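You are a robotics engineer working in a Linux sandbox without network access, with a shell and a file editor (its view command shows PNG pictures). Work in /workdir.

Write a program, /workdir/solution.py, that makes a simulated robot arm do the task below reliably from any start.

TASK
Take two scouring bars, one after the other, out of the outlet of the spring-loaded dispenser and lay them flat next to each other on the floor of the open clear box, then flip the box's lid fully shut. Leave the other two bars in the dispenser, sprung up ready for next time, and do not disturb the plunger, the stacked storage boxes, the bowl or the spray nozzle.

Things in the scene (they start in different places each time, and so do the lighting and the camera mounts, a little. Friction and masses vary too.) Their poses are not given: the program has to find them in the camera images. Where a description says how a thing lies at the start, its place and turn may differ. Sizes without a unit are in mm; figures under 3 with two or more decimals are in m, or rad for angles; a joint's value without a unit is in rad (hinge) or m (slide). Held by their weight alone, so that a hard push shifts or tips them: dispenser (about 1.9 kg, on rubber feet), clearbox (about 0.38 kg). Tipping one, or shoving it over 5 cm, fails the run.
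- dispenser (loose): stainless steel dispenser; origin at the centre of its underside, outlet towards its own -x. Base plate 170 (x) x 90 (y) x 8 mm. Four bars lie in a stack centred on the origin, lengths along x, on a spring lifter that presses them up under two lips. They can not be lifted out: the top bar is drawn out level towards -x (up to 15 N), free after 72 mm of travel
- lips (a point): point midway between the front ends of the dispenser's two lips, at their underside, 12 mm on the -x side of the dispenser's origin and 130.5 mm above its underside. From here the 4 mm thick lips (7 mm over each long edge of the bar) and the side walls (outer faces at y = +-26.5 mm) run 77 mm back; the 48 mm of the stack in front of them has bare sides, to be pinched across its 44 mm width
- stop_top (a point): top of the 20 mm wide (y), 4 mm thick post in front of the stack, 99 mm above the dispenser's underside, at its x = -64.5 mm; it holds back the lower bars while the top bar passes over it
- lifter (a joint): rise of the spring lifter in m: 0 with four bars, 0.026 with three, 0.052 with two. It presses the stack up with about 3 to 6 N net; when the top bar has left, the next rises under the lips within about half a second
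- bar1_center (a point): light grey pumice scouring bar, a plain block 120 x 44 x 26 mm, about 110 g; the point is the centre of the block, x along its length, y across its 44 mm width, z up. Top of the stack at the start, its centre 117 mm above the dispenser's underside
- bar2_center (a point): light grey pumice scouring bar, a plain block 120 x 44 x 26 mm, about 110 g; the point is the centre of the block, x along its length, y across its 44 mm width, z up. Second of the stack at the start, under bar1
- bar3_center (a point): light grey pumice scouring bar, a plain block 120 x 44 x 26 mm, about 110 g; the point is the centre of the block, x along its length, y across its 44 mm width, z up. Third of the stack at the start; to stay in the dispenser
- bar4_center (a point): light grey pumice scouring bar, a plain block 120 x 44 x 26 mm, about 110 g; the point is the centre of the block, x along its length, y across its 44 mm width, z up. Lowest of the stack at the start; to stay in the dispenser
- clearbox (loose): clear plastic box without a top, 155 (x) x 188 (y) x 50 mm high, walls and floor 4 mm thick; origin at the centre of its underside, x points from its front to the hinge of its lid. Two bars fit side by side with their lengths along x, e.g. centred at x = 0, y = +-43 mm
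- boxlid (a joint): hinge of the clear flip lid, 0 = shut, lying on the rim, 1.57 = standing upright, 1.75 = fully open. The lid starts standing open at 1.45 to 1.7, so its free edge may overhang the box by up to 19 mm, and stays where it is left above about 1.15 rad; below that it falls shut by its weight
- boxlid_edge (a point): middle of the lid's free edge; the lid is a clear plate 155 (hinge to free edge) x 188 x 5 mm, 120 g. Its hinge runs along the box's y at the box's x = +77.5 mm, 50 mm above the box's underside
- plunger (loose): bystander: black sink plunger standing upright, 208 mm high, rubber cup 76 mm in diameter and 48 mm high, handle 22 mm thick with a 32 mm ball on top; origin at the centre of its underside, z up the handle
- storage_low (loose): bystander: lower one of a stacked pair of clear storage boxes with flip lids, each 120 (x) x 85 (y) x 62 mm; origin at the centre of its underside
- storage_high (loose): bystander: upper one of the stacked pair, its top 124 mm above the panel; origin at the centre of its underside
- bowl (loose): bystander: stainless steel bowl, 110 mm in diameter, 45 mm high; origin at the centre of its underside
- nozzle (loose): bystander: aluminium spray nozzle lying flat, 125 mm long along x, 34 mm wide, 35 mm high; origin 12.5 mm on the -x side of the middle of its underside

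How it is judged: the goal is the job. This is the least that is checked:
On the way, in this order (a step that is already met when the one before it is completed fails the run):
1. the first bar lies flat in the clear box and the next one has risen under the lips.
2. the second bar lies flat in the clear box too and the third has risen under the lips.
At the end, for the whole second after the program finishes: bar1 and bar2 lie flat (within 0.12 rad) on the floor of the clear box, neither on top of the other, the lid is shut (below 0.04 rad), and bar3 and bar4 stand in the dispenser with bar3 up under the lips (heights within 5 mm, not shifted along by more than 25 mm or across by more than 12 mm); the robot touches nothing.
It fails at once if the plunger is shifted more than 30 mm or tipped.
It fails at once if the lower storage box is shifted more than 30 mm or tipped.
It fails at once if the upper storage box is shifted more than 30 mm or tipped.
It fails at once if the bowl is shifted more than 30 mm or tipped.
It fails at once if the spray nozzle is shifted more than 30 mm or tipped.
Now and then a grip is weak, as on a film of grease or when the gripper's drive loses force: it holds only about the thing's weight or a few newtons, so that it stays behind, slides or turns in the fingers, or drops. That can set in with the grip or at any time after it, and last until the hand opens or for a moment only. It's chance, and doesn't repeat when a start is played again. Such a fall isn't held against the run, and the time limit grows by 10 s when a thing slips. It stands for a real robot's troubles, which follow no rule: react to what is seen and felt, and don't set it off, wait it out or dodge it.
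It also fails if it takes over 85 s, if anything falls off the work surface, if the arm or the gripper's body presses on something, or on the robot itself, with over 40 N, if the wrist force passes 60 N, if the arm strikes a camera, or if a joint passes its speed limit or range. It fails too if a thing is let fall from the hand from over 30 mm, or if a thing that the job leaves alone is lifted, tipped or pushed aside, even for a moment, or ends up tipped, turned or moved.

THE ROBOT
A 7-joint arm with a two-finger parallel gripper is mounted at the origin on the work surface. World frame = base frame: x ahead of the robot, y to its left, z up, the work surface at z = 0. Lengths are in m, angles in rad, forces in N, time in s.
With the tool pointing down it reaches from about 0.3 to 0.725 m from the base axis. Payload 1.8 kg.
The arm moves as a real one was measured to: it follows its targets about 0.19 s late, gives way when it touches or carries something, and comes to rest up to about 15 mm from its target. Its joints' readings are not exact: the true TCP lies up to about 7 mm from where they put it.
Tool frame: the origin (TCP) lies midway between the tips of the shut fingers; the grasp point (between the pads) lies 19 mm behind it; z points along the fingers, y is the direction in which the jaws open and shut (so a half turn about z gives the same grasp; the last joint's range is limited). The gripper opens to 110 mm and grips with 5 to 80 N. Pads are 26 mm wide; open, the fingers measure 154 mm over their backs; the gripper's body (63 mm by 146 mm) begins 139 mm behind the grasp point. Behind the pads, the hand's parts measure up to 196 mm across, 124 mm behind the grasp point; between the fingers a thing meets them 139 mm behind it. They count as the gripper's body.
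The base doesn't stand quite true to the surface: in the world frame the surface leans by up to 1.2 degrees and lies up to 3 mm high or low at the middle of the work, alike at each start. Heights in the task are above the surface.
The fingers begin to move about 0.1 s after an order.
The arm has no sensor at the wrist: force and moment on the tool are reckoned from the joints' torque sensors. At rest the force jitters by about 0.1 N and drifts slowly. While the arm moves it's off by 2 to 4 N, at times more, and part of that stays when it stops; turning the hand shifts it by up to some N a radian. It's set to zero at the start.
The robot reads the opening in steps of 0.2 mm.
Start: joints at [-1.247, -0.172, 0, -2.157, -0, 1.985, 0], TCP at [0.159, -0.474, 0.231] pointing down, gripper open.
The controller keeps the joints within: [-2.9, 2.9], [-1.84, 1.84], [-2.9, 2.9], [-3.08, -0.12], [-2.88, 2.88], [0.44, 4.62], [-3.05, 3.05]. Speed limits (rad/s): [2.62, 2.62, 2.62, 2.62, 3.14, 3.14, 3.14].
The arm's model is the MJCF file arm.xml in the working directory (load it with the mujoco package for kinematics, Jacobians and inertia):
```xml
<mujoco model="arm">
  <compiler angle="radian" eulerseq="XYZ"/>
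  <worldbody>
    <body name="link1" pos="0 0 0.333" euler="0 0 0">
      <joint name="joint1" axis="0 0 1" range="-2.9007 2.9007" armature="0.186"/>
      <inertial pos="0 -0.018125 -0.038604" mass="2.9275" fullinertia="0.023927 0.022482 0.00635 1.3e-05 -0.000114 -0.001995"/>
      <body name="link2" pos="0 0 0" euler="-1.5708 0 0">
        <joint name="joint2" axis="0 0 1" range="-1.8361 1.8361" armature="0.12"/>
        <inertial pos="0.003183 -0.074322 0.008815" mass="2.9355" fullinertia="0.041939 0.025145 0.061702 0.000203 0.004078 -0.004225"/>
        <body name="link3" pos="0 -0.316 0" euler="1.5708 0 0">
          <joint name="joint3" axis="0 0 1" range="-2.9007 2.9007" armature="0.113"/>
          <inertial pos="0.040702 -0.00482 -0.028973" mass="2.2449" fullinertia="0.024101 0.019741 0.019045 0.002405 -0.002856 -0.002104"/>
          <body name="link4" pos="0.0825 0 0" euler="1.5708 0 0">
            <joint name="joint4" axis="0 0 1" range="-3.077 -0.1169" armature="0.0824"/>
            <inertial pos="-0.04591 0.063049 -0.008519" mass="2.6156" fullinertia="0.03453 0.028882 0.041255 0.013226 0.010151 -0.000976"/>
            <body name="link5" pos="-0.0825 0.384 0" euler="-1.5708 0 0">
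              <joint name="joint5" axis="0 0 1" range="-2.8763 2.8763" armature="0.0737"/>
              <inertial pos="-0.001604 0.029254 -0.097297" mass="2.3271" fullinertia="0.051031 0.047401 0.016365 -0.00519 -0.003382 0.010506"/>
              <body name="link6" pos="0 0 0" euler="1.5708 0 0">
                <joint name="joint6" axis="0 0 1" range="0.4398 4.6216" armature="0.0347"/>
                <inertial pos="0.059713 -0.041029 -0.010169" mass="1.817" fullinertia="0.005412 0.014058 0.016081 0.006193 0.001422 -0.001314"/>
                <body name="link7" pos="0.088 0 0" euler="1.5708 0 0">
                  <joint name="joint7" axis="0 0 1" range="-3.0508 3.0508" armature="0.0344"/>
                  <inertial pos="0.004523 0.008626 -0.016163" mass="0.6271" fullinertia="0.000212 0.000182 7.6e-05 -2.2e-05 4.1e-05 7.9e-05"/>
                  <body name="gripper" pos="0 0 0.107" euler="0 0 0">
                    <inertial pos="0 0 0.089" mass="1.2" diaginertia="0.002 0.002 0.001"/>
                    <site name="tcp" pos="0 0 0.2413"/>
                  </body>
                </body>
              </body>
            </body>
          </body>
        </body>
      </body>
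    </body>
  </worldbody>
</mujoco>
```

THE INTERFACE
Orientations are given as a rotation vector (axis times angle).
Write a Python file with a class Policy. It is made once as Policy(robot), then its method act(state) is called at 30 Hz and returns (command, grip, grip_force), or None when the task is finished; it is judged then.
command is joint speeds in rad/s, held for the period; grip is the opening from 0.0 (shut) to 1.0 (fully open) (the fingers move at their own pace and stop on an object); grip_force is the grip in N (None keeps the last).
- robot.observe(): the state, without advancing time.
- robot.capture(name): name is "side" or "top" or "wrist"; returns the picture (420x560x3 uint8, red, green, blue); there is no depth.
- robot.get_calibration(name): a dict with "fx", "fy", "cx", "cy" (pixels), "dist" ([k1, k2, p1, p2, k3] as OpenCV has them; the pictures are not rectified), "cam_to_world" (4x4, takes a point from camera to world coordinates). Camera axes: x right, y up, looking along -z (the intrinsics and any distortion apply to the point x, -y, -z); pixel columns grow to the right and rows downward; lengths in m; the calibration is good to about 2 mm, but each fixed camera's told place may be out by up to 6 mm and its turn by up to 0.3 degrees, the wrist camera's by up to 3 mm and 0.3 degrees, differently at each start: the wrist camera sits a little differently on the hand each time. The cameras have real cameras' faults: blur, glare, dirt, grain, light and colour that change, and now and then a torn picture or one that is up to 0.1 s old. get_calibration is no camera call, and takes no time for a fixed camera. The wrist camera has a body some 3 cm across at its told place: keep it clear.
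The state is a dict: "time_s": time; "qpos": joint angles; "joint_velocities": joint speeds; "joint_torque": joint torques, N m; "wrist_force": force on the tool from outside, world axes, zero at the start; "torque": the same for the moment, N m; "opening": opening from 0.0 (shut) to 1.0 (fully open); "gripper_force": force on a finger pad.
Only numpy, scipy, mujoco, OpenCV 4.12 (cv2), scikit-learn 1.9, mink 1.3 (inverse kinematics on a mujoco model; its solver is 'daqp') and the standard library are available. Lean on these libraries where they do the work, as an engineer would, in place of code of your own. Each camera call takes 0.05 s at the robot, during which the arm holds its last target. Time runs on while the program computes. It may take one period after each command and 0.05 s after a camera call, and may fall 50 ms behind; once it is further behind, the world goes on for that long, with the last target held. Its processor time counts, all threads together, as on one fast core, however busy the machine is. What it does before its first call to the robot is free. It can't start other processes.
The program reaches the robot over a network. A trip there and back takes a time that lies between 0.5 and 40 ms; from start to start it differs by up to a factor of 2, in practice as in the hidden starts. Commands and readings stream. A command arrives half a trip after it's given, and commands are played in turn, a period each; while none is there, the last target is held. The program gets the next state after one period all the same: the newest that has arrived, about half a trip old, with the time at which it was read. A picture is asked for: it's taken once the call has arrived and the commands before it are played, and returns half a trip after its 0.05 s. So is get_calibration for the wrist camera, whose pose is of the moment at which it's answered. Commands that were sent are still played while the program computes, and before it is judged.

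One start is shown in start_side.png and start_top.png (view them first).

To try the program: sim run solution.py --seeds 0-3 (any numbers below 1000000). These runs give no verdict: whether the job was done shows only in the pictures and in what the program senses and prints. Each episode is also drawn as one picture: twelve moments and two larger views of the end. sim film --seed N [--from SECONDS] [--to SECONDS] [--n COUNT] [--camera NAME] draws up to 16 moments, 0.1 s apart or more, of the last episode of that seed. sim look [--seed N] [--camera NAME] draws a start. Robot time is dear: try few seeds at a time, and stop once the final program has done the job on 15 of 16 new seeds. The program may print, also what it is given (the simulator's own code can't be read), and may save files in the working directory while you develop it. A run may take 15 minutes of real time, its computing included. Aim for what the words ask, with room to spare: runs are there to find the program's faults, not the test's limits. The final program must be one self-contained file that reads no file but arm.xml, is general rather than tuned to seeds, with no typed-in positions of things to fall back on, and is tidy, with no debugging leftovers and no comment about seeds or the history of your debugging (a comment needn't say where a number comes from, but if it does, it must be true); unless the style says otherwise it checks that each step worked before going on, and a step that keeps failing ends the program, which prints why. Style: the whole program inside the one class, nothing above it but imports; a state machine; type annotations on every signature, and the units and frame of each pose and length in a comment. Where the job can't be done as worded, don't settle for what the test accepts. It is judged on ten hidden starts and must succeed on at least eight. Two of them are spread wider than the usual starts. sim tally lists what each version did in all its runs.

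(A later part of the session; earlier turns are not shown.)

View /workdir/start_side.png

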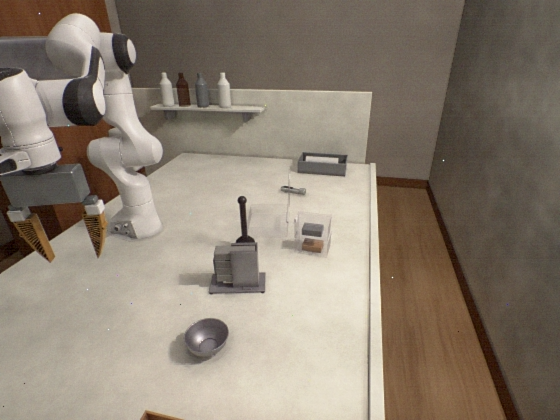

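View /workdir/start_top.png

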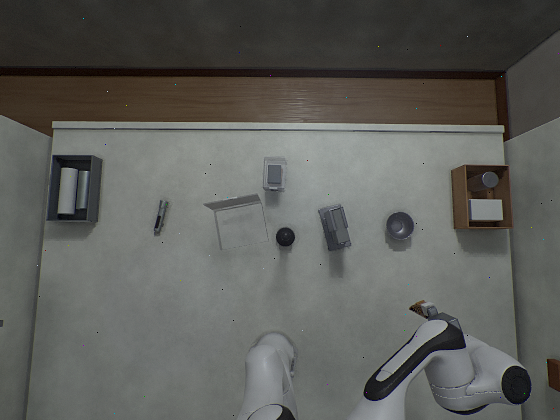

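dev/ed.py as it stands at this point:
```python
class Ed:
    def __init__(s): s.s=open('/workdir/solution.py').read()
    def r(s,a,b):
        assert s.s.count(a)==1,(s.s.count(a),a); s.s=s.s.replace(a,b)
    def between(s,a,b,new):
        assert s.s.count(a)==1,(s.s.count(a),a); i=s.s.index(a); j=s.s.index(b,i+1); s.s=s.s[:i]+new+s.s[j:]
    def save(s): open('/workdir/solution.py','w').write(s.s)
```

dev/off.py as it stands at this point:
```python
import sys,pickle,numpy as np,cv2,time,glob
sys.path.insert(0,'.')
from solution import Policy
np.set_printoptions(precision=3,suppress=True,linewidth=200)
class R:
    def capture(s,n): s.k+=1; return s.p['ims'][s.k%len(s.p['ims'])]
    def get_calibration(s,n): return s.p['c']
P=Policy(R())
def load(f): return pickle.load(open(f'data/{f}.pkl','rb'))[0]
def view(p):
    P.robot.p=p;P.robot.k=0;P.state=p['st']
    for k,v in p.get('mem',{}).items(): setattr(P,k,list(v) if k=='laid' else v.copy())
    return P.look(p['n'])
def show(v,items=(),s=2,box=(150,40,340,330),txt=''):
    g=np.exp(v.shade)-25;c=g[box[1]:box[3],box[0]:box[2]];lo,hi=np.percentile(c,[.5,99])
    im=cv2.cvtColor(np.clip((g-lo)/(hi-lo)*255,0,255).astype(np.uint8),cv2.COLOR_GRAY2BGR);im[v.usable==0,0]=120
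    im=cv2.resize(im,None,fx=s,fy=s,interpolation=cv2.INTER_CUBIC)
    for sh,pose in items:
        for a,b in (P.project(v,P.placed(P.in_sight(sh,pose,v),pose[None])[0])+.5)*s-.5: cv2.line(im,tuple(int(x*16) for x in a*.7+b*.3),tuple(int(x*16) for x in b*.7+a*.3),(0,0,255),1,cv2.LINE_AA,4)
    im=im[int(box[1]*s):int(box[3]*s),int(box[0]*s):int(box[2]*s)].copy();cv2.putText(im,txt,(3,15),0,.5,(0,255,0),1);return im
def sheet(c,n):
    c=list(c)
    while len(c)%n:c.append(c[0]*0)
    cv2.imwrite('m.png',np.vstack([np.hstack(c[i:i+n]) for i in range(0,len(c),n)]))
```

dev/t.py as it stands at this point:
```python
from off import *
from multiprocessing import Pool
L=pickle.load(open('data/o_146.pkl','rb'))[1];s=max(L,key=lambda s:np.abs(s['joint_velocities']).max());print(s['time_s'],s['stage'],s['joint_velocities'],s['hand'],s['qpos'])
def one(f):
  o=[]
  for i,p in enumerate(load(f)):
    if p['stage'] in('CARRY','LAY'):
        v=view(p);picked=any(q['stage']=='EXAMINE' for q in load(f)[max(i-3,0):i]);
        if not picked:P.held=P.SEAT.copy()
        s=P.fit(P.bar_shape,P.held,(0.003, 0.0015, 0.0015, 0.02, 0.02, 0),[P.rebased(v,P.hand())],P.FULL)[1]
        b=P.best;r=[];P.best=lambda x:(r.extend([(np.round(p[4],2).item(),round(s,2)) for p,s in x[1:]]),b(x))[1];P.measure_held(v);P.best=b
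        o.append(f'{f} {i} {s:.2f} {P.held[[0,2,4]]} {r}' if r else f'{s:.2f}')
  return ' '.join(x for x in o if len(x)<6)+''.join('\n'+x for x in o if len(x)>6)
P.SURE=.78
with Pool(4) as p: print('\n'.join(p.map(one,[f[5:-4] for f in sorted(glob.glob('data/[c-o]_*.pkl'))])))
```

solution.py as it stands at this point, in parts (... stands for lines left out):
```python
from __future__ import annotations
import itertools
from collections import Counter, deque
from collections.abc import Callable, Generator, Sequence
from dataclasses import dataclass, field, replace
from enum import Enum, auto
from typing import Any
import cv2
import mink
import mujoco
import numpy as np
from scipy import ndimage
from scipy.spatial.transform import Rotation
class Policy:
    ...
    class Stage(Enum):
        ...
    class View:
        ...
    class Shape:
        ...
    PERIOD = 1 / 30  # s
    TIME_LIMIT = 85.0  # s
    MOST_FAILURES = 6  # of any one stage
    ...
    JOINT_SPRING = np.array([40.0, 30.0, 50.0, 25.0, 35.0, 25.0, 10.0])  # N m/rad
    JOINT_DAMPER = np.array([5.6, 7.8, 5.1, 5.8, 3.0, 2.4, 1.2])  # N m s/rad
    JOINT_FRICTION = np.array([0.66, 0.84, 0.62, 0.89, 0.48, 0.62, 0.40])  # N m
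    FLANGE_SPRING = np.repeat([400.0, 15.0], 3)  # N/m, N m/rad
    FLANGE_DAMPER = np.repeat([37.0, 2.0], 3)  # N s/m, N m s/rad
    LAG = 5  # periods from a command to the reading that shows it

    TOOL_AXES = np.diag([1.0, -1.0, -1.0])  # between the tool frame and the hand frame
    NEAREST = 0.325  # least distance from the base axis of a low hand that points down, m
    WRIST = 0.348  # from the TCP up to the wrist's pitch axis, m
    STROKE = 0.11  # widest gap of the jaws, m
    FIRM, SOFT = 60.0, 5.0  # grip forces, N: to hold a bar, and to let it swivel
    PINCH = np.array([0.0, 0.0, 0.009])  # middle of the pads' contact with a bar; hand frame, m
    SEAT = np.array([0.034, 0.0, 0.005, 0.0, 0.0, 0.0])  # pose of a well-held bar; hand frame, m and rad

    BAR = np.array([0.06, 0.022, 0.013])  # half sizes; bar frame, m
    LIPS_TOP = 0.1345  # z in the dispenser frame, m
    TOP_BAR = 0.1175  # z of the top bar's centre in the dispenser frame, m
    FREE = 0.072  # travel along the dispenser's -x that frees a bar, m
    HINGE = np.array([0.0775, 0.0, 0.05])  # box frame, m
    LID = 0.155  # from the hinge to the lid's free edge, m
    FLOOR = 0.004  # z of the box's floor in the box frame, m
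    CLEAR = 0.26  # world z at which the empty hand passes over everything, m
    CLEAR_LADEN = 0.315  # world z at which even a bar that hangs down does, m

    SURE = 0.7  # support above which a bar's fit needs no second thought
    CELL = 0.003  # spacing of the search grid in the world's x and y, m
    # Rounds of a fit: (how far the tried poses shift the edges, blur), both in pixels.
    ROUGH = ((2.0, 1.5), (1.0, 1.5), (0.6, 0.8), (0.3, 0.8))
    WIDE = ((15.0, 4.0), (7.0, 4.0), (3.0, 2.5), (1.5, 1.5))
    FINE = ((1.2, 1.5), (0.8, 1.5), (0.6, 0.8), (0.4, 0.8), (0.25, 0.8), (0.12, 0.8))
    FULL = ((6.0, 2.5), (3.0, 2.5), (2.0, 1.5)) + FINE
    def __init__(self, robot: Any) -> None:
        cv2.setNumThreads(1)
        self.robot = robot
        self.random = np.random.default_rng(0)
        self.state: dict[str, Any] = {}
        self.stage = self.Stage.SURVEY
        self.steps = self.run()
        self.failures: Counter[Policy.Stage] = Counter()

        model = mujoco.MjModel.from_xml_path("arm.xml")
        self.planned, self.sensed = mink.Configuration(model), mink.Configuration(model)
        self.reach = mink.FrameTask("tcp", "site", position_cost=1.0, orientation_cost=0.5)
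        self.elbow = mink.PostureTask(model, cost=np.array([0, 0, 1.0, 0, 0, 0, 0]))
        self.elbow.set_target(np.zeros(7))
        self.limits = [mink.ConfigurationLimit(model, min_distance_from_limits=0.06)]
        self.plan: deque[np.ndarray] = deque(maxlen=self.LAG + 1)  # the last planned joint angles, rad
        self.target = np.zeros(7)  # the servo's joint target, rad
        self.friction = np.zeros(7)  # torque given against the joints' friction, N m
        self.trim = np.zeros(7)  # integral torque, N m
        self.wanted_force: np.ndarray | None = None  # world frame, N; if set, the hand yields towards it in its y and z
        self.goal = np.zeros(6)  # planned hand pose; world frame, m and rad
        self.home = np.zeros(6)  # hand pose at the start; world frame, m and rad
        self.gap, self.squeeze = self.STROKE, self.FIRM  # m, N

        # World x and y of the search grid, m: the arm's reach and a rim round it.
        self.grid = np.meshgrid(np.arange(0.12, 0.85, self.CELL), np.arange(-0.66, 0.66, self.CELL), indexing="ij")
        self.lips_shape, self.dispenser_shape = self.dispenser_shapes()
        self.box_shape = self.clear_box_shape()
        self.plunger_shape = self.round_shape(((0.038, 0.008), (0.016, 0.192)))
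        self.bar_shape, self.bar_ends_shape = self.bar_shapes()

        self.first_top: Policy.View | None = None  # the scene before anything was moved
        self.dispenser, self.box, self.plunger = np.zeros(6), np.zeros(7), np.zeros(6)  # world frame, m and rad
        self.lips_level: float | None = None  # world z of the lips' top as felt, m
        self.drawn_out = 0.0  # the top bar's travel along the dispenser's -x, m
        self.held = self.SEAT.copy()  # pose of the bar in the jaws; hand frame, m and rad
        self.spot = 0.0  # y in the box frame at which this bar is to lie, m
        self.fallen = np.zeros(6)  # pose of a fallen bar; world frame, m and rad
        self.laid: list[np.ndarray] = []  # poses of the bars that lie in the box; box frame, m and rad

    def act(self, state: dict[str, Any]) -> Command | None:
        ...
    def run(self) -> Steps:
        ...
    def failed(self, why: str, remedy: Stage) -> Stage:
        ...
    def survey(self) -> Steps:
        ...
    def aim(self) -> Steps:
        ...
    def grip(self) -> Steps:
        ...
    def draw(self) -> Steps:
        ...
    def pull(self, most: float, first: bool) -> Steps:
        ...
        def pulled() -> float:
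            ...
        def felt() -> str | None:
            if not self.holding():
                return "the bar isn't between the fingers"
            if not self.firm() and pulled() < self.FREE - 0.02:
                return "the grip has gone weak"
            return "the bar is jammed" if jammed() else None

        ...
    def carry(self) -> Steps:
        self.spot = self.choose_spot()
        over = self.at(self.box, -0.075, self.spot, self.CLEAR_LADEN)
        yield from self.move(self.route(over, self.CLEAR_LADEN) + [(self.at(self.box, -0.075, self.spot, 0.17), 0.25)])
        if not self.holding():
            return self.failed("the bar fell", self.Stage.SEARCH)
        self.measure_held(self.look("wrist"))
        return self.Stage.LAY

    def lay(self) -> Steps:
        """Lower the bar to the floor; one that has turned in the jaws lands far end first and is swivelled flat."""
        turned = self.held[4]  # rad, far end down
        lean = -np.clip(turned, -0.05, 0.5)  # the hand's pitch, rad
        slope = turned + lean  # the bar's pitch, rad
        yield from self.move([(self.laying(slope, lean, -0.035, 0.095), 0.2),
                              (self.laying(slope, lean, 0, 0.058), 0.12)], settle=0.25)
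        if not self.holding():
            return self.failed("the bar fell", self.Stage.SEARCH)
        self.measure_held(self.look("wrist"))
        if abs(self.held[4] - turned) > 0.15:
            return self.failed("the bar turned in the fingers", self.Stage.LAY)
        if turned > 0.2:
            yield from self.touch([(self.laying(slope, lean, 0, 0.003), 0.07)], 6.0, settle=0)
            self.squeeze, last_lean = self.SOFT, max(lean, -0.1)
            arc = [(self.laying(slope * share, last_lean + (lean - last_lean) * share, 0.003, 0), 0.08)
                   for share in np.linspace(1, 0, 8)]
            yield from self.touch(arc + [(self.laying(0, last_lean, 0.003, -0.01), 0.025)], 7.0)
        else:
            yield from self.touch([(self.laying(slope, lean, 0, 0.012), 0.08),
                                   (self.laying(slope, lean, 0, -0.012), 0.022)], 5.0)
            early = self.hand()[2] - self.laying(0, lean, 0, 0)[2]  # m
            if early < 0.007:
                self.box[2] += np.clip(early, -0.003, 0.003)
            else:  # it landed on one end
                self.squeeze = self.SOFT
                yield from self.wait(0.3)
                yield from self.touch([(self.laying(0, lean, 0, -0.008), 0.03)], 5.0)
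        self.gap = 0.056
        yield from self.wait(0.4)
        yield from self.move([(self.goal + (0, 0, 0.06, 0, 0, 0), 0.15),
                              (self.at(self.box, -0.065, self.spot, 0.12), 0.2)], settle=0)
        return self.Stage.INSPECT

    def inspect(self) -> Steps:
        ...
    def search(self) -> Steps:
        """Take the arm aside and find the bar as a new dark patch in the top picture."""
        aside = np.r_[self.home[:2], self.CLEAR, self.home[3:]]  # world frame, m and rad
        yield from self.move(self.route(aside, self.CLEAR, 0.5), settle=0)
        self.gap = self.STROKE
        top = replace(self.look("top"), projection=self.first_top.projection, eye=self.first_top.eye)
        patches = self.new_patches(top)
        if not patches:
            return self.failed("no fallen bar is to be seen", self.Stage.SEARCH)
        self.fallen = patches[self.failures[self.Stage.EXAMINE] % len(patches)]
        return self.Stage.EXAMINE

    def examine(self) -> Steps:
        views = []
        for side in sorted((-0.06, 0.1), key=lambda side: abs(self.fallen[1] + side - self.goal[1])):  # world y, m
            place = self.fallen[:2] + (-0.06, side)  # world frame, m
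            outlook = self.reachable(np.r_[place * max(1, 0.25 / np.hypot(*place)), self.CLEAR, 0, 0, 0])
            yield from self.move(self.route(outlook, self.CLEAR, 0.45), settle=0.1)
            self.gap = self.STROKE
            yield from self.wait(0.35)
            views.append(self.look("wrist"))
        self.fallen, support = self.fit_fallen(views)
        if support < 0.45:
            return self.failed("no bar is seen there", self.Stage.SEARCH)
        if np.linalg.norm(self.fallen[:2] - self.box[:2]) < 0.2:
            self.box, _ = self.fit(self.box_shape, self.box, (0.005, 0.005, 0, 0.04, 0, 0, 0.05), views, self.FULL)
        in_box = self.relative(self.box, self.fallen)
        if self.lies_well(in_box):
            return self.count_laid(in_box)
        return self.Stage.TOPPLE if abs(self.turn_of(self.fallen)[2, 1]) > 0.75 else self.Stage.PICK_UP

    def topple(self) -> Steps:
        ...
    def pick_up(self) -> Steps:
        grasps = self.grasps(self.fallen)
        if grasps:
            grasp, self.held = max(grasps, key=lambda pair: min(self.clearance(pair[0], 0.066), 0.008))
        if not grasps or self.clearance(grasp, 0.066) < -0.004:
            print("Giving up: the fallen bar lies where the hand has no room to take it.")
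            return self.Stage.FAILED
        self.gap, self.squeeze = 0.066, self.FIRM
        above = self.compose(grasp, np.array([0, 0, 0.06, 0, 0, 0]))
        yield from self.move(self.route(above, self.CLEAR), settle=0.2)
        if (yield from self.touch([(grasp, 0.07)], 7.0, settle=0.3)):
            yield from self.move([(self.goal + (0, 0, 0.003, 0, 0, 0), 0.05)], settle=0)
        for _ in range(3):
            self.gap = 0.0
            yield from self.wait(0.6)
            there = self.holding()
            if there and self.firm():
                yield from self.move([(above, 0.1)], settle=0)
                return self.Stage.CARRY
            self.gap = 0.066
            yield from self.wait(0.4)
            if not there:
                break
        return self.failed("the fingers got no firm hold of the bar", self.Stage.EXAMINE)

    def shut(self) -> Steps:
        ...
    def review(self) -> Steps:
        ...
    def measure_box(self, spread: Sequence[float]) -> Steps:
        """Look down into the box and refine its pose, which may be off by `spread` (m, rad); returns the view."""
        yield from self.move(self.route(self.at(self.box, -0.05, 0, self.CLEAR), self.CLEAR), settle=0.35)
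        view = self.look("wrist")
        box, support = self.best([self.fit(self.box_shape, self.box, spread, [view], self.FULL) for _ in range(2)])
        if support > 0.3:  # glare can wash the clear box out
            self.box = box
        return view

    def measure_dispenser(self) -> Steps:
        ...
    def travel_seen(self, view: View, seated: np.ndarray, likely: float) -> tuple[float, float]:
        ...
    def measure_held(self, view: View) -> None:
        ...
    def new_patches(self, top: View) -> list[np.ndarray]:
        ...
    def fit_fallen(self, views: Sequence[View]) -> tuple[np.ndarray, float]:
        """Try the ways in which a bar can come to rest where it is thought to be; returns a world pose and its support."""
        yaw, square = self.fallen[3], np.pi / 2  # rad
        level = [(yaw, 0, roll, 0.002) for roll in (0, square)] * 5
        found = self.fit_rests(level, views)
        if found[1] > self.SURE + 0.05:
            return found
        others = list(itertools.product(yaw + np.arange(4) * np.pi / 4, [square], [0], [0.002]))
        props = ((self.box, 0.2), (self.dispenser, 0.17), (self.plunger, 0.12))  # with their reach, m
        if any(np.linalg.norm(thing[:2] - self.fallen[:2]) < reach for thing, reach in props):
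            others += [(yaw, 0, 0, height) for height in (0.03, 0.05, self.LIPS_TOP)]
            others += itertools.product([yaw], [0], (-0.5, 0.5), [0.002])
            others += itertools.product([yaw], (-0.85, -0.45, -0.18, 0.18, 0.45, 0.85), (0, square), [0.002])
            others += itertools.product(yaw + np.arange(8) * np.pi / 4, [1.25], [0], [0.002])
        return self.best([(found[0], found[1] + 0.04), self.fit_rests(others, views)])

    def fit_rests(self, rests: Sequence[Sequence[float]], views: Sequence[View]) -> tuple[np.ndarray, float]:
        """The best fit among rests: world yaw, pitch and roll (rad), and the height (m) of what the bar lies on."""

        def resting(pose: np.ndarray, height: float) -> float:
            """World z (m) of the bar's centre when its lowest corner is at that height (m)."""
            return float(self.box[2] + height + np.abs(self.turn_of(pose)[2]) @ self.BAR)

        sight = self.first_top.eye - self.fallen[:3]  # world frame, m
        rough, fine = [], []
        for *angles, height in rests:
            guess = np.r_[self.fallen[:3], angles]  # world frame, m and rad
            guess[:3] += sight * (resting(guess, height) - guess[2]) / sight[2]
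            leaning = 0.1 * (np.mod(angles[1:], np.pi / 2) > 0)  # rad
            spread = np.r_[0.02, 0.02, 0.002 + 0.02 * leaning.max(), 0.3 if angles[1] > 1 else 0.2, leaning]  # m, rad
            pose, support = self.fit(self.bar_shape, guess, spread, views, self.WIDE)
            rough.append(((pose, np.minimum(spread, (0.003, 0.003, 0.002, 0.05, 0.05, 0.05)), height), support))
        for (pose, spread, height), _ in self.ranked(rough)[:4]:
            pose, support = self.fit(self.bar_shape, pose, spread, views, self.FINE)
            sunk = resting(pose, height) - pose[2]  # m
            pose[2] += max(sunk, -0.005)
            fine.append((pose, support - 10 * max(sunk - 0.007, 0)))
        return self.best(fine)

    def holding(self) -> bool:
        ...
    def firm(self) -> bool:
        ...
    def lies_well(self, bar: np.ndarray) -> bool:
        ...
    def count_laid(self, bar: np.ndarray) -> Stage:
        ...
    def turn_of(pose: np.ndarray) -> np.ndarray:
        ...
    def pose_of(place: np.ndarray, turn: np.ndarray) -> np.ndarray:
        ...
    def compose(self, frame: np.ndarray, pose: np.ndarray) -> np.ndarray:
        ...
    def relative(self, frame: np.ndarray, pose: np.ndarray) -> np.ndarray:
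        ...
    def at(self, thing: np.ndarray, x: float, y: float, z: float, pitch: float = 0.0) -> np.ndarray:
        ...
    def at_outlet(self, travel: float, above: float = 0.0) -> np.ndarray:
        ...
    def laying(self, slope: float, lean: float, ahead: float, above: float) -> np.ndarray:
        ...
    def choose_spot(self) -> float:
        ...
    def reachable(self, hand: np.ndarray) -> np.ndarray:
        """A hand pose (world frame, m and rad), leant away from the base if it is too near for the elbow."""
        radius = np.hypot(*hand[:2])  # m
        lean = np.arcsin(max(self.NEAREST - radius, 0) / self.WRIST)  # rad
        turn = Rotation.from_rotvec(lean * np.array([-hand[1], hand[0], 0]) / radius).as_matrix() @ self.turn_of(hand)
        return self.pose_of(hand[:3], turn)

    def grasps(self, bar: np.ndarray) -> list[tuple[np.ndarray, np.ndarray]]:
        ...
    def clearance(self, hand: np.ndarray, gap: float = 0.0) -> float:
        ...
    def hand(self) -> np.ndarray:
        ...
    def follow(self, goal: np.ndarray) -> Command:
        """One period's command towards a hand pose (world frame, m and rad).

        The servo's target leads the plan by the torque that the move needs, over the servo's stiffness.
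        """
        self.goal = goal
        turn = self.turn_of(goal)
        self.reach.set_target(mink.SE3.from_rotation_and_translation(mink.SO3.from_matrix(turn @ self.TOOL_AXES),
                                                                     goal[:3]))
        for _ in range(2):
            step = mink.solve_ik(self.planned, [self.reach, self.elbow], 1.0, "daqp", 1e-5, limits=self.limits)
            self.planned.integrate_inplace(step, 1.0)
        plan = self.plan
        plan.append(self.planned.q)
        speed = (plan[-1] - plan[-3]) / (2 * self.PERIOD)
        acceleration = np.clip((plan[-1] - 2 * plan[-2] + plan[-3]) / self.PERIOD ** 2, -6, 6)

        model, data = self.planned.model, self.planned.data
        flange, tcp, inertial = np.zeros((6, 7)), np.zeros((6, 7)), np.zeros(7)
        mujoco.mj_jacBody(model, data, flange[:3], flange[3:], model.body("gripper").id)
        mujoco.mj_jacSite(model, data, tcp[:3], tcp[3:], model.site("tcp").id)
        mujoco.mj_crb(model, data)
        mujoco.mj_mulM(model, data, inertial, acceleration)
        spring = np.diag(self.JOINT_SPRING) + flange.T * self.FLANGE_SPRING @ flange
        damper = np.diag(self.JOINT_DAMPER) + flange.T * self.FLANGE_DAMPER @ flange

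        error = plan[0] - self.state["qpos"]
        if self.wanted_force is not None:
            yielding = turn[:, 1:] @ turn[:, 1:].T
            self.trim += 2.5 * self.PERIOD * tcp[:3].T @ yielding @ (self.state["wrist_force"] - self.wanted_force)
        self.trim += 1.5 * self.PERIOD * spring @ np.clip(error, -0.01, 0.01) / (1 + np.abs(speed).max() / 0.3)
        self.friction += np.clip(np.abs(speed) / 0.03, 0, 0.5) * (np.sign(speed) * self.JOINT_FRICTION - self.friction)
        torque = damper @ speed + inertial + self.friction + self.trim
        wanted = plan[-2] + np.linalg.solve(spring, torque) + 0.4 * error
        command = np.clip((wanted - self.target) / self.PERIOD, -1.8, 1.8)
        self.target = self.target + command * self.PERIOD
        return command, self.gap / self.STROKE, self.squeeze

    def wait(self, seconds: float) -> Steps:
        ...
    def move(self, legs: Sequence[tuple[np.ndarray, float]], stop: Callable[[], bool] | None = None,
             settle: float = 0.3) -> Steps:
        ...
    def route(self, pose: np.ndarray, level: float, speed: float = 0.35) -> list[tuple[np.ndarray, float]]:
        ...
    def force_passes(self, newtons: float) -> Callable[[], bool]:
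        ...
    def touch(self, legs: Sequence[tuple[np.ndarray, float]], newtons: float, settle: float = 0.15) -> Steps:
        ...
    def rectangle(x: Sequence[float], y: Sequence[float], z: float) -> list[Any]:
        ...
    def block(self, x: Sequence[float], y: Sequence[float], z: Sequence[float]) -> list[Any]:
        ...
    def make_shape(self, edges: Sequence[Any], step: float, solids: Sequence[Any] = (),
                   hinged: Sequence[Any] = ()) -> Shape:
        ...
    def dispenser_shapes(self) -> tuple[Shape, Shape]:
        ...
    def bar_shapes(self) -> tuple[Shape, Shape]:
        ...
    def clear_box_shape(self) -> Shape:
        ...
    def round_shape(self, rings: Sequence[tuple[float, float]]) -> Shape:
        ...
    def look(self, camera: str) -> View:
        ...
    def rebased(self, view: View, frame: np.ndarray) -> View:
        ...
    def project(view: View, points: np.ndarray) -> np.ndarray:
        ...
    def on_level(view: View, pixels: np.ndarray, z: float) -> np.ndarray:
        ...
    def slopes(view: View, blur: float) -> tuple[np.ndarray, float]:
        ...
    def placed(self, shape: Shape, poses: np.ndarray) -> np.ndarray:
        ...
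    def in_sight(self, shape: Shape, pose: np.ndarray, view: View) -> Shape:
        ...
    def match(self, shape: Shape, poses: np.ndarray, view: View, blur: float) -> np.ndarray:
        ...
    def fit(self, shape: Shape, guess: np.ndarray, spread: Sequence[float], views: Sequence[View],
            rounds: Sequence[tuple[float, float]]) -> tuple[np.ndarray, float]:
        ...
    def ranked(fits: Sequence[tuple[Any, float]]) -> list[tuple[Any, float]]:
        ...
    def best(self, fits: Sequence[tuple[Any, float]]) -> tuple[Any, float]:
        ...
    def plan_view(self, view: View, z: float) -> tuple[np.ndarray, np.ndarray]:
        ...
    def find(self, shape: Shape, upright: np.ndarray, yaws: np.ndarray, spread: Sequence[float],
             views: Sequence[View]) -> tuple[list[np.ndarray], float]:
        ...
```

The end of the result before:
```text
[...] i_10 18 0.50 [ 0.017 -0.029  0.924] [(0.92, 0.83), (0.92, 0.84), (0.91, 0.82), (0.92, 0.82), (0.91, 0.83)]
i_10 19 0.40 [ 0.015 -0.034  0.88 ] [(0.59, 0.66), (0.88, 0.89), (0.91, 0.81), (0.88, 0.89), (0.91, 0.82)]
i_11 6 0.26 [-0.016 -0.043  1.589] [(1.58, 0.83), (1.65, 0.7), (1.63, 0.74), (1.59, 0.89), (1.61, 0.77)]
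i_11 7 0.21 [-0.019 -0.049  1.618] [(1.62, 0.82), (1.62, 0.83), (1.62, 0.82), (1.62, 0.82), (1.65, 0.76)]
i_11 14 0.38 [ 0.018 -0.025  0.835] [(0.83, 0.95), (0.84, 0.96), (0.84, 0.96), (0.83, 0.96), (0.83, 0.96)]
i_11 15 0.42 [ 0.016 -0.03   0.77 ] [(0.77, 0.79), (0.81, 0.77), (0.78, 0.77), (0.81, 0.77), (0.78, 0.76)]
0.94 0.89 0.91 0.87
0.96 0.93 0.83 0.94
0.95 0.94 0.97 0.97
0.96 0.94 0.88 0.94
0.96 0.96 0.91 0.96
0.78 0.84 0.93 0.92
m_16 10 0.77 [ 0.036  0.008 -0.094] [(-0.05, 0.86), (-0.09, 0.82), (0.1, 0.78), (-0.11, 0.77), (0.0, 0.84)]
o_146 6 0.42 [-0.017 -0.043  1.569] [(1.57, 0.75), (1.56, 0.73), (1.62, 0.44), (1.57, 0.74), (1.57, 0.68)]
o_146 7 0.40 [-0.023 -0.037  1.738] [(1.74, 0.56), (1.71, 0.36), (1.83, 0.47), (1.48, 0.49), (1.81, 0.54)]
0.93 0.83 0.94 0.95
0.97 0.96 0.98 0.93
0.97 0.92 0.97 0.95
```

```bash
cd /workdir; cat > dev/e11.py <<'E'
from ed import Ed
e=Ed()
e.r("SURE = 0.7 ","SURE = 0.76 ")
e.r("found[1] > self.SURE + 0.05","found[1] > self.SURE + 0.03")
e.r("found[1] + 0.04","found[1] + 0.06")
e.r("        self.limits = [mink.ConfigurationLimit(model, min_distance_from_limits=0.06)]\n","""        speeds = {f"joint{number}": 1.5 if number <= 4 else 1.8 for number in range(1, 8)}  # rad/s
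        self.limits = [mink.ConfigurationLimit(model, min_distance_from_limits=0.06), mink.VelocityLimit(model, speeds)]
""")
e.r('''            step = mink.solve_ik(self.planned, [self.reach, self.elbow], 1.0, "daqp", 1e-5, limits=self.limits)
            self.planned.integrate_inplace(step, 1.0)
''','''            rate = mink.solve_ik(self.planned, [self.reach, self.elbow], self.PERIOD / 2, "daqp", 1e-4, limits=self.limits)
            self.planned.integrate_inplace(rate, self.PERIOD / 2)
''')
e.r("self.route(aside, self.CLEAR, 0.5)","self.route(aside, self.CLEAR, 0.45)")
e.r("place * max(1, 0.25 / np.hypot(*place))","place * np.clip(1, *(np.array([0.25, 0.66]) / np.hypot(*place)))")
e.r('''leant away from the base if it is too near for the elbow."""''','''leant so that the wrist is neither too near the base nor too far."""''')
e.r("np.arcsin(max(self.NEAREST - radius, 0) / self.WRIST)","np.arcsin((np.clip(radius, self.NEAREST, self.FARTHEST) - radius) / self.WRIST)")
e.r("    NEAREST = 0.325  # least distance from the base axis of a low hand that points down, m","    NEAREST, FARTHEST = 0.325, 0.66  # easy distances from the base axis for a hand that points down, m")
e.between("        self.spot = self.choose_spot()","        if not self.holding():",'''        if self.holding():
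            self.spot = self.choose_spot()
            yield from self.move(self.route(self.at(self.box, -0.075, self.spot, 0.185), self.CLEAR_LADEN))
''')
e.r('''        yield from self.move([(self.laying(slope, lean, -0.035, 0.095), 0.2),
                              (self.laying(slope, lean, 0, 0.058), 0.12)], settle=0.25)
''','''        approach = [(self.laying(slope, lean, -0.035, 0.095), 0.16), (self.laying(slope, lean, 0, 0.058), 0.12)]
        if (yield from self.touch(approach, 9.0, settle=0.25)):
            return self.failed("the bar met something above the box", self.Stage.CARRY)
''')
e.r('''        if (yield from self.touch([(grasp, 0.07)], 7.0, settle=0.3)):
            yield from self.move([(self.goal + (0, 0, 0.003, 0, 0, 0), 0.05)], settle=0)
''','''        down = np.array([0, 0, -0.001, 0, 0, 0])  # world frame, m
        if (yield from self.touch([(grasp - 4 * down, 0.08), (grasp + 11 * down, 0.025)], 5.0)):
            yield from self.move([(self.goal - 5 * down, 0.05)], settle=0.1)  # off what the bar lies on
        else:
            self.held[2] += 0.005  # deeper than planned, unless the bar was seen too high
''')
e.r('''        if support > 0.3:  # glare can wash the clear box out
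            self.box = box
''','''        if support < 0.4:  # it may have been nudged
            rough = [self.fit(self.box_shape, self.box, (0.03, 0.03, 0, 0.15, 0, 0, 0), [view], self.WIDE) for _ in range(6)]
            moved = self.fit(self.box_shape, self.best(rough)[0], spread, [view], self.FULL)
            box, support = self.best([(box, support), (moved[0], moved[1] - 0.15)])
        if support > 0.3:  # glare can wash the clear box out
            self.box = box
''')
e.r("level = [(yaw, 0, roll, 0.002) for roll in (0, square)] * 5","level = [(yaw, 0, roll, 0.002, along) for roll in (0, square) for along in (0, 0, 0, -0.02, 0.02)]")
e.r("[square], [0], [0.002]))","[square], [0], [0.002], (-0.04, 0, 0.04)))")
e.r("(yaw, 0, 0, height) for","(yaw, 0, 0, height, 0) for")
e.r("(-0.5, 0.5), [0.002])","(-0.5, 0.5), [0.002], [0])")
e.r("(0, square), [0.002])","(0, square), [0.002], [0])")
e.r("[1.25], [0], [0.002])","[1.25], [0], [0.002], [0])")
e.r('''        """The best fit among rests: world yaw, pitch and roll (rad), and the height (m) of what the bar lies on."""
''','''        """The best fit among rests, as a world pose and its support.

        A rest is a world yaw, pitch and roll (rad), the height (m) of what the bar lies on, and how far (m)
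        along the dark patch it is: the patch takes in the bar's shadow.
        """
''')
e.r('''        for *angles, height in rests:
            guess = np.r_[self.fallen[:3], angles]  #''','''        for *angles, height, along in rests:
            guess = np.r_[self.at(self.fallen, along, 0, 0)[:3], angles]  #''')
e.r("        if support < 0.45:\n            return self.failed(\"no bar is seen there\"","        if support < 0.52:\n            return self.failed(\"no bar is seen there\"")
e.save()
E
python dev/e11.py; cat > dev/t.py <<'E'
from off import *
from multiprocessing import Pool
def one(f):
  o=[];D=load(f)
  for i,p in enumerate(D):
    if p['stage']=='SEARCH' and i+2<len(D):
        P.first_top=view(D[0]);top=view(p)
        (u,),_=P.find(P.plunger_shape,np.zeros(6),np.zeros(1),(.005,.005,0,0,0,0),[P.first_top]);P.first_top=P.rebased(P.first_top,u-P.plunger);top=P.rebased(top,u-P.plunger)
        pa=P.new_patches(top)
        if not pa: o.append(f+' none');continue
        P.fallen=pa[0];vs=[view(D[i+1]),view(D[i+2])];r=P.fit_fallen(vs);o.append(f'{f} {i} {len(pa)} {pa[0][[0,1,3]]} {r[0]} {r[1]:.2f}')
    if p['stage']=='INSPECT':
        v=view(p);b,s=P.fit(P.box_shape,P.box,(.003,.003,0,.025,0,0,.04),[v],P.FULL);r=P.fit(P.bar_shape,np.array([0,P.spot,.017,0,0,0]),(0.01, 0.006, 0.002, 0.05, 0, 0),[P.rebased(v,b)],P.FULL)
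        if r[1]<.85 or s<.5:o.append(f'   insp {f} {i} {s:.2f} {r[0]} {r[1]:.2f}')
  return '\n'.join(o)
with Pool(4) as p: print('\n'.join(p.map(one,[f[5:-4] for f in sorted(glob.glob('data/[d-o]_*.pkl'))],1)))
E
OMP_NUM_THREADS=1 python dev/t.py | grep .
```

```text
e_7 7 1 [ 0.353 -0.055 -2.872] [ 0.36  -0.055  0.011 -2.917  0.     0.   ] 0.84
e_8 7 1 [ 0.376  0.116 -2.966] [ 0.375  0.11   0.018 -3.013  0.     0.   ] 0.83
e_9 7 1 [ 0.395 -0.163  1.958] [ 0.389 -0.15   0.029  1.967  0.     1.571] 0.72
f_6 12 1 [ 0.215  0.184 -2.802] [ 0.207  0.19   0.019 -2.843  0.     0.   ] 0.75
f_9 6 1 [ 0.441 -0.186 -2.997] [ 0.436 -0.18   0.019 -3.02   0.     0.   ] 0.77
g_10 6 1 [ 0.394  0.095 -2.973] [ 0.39   0.106  0.016 -2.971  0.     0.   ] 0.80
   insp g_10 17 0.67 [-0.005  0.029  0.008 -0.022  0.     0.   ] 0.84
h_6 12 1 [ 0.215  0.181 -2.756] [ 0.205  0.186  0.019 -2.781  0.     0.   ] 0.78
   insp i_10 8 0.60 [-0.027 -0.037  0.018 -0.036  0.     0.   ] 0.71
   insp i_10 20 0.68 [-0.002  0.029  0.01  -0.003  0.     0.   ] 0.82
   insp j_12 8 0.62 [0.006 0.043 0.014 0.015 0.    0.   ] 0.76
j_12 12 1 [ 0.347 -0.214 -3.016] [ 0.345 -0.246  0.018 -3.043  0.     0.   ] 0.79
   insp j_12 17 0.61 [ 0.002 -0.035  0.02   0.05   0.     0.   ] 0.69
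j_13 12 1 [ 0.344 -0.249 -2.96 ] [ 0.345 -0.25   0.016 -3.013  0.     0.   ] 0.84
k_10 6 1 [ 0.384  0.102 -3.094] [ 0.378  0.114  0.016 -3.098  0.     0.   ] 0.81
l_14 13 1 [ 0.337 -0.228 -3.137] [ 0.339 -0.238  0.014 -3.145  0.     0.   ] 0.87
l_15 12 1 [0.331 0.229 3.095] [0.339 0.228 0.018 3.1   0.    0.   ] 0.82
m_16 6 2 [ 0.313 -0.054  3.133] [ 0.319 -0.068  0.018  2.969  0.     0.   ] 0.78
   insp m_16 12 0.65 [0.001 0.036 0.012 0.049 0.    0.   ] 0.71
   insp m_16 18 0.63 [-0.002 -0.037  0.011  0.003  0.     0.   ] 0.84
n_17 9 1 [0.236 0.413 1.841] [0.239 0.432 0.019 1.817 0.    1.571] 0.79
n_18 6 2 [0.391 0.005 1.611] [0.403 0.02  0.014 1.467 0.    0.   ] 0.34
n_18 9 1 [0.395 0.001 2.019] [0.402 0.015 0.014 1.63  0.    0.   ] 0.34
n_18 12 1 [0.388 0.008 1.442] [0.406 0.017 0.015 1.476 0.    0.   ] 0.34
n_18 15 1 [0.389 0.01  1.341] [0.405 0.015 0.014 1.462 0.    0.   ] 0.39
   insp o_146 8 0.12 [ 0.001 -0.049  0.015 -0.025  0.     0.   ] 0.26
o_146 11 2 [ 0.493 -0.361 -2.505] [ 0.523 -0.333  0.062 -3.005  1.571  0.   ] 0.46
o_146 14 2 [ 0.493 -0.361 -2.508] [ 0.533 -0.342  0.062 -3.073  1.597  0.   ] 0.45
o_146 17 2 [ 0.493 -0.362 -2.508] [ 0.532 -0.331  0.063 -3.062  1.457  0.   ] 0.47
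o_154 6 1 [ 0.417  0.303 -3.092] [ 0.422  0.309  0.02  -3.063  0.     0.   ] 0.78
o_168 6 1 [ 0.387  0.098 -2.708] [ 0.388  0.101  0.018 -2.726  0.     0.   ] 0.65
o_168 9 1 [ 0.392  0.11  -2.775] [ 0.389  0.114  0.018 -2.773  0.     0.   ] 0.61
```

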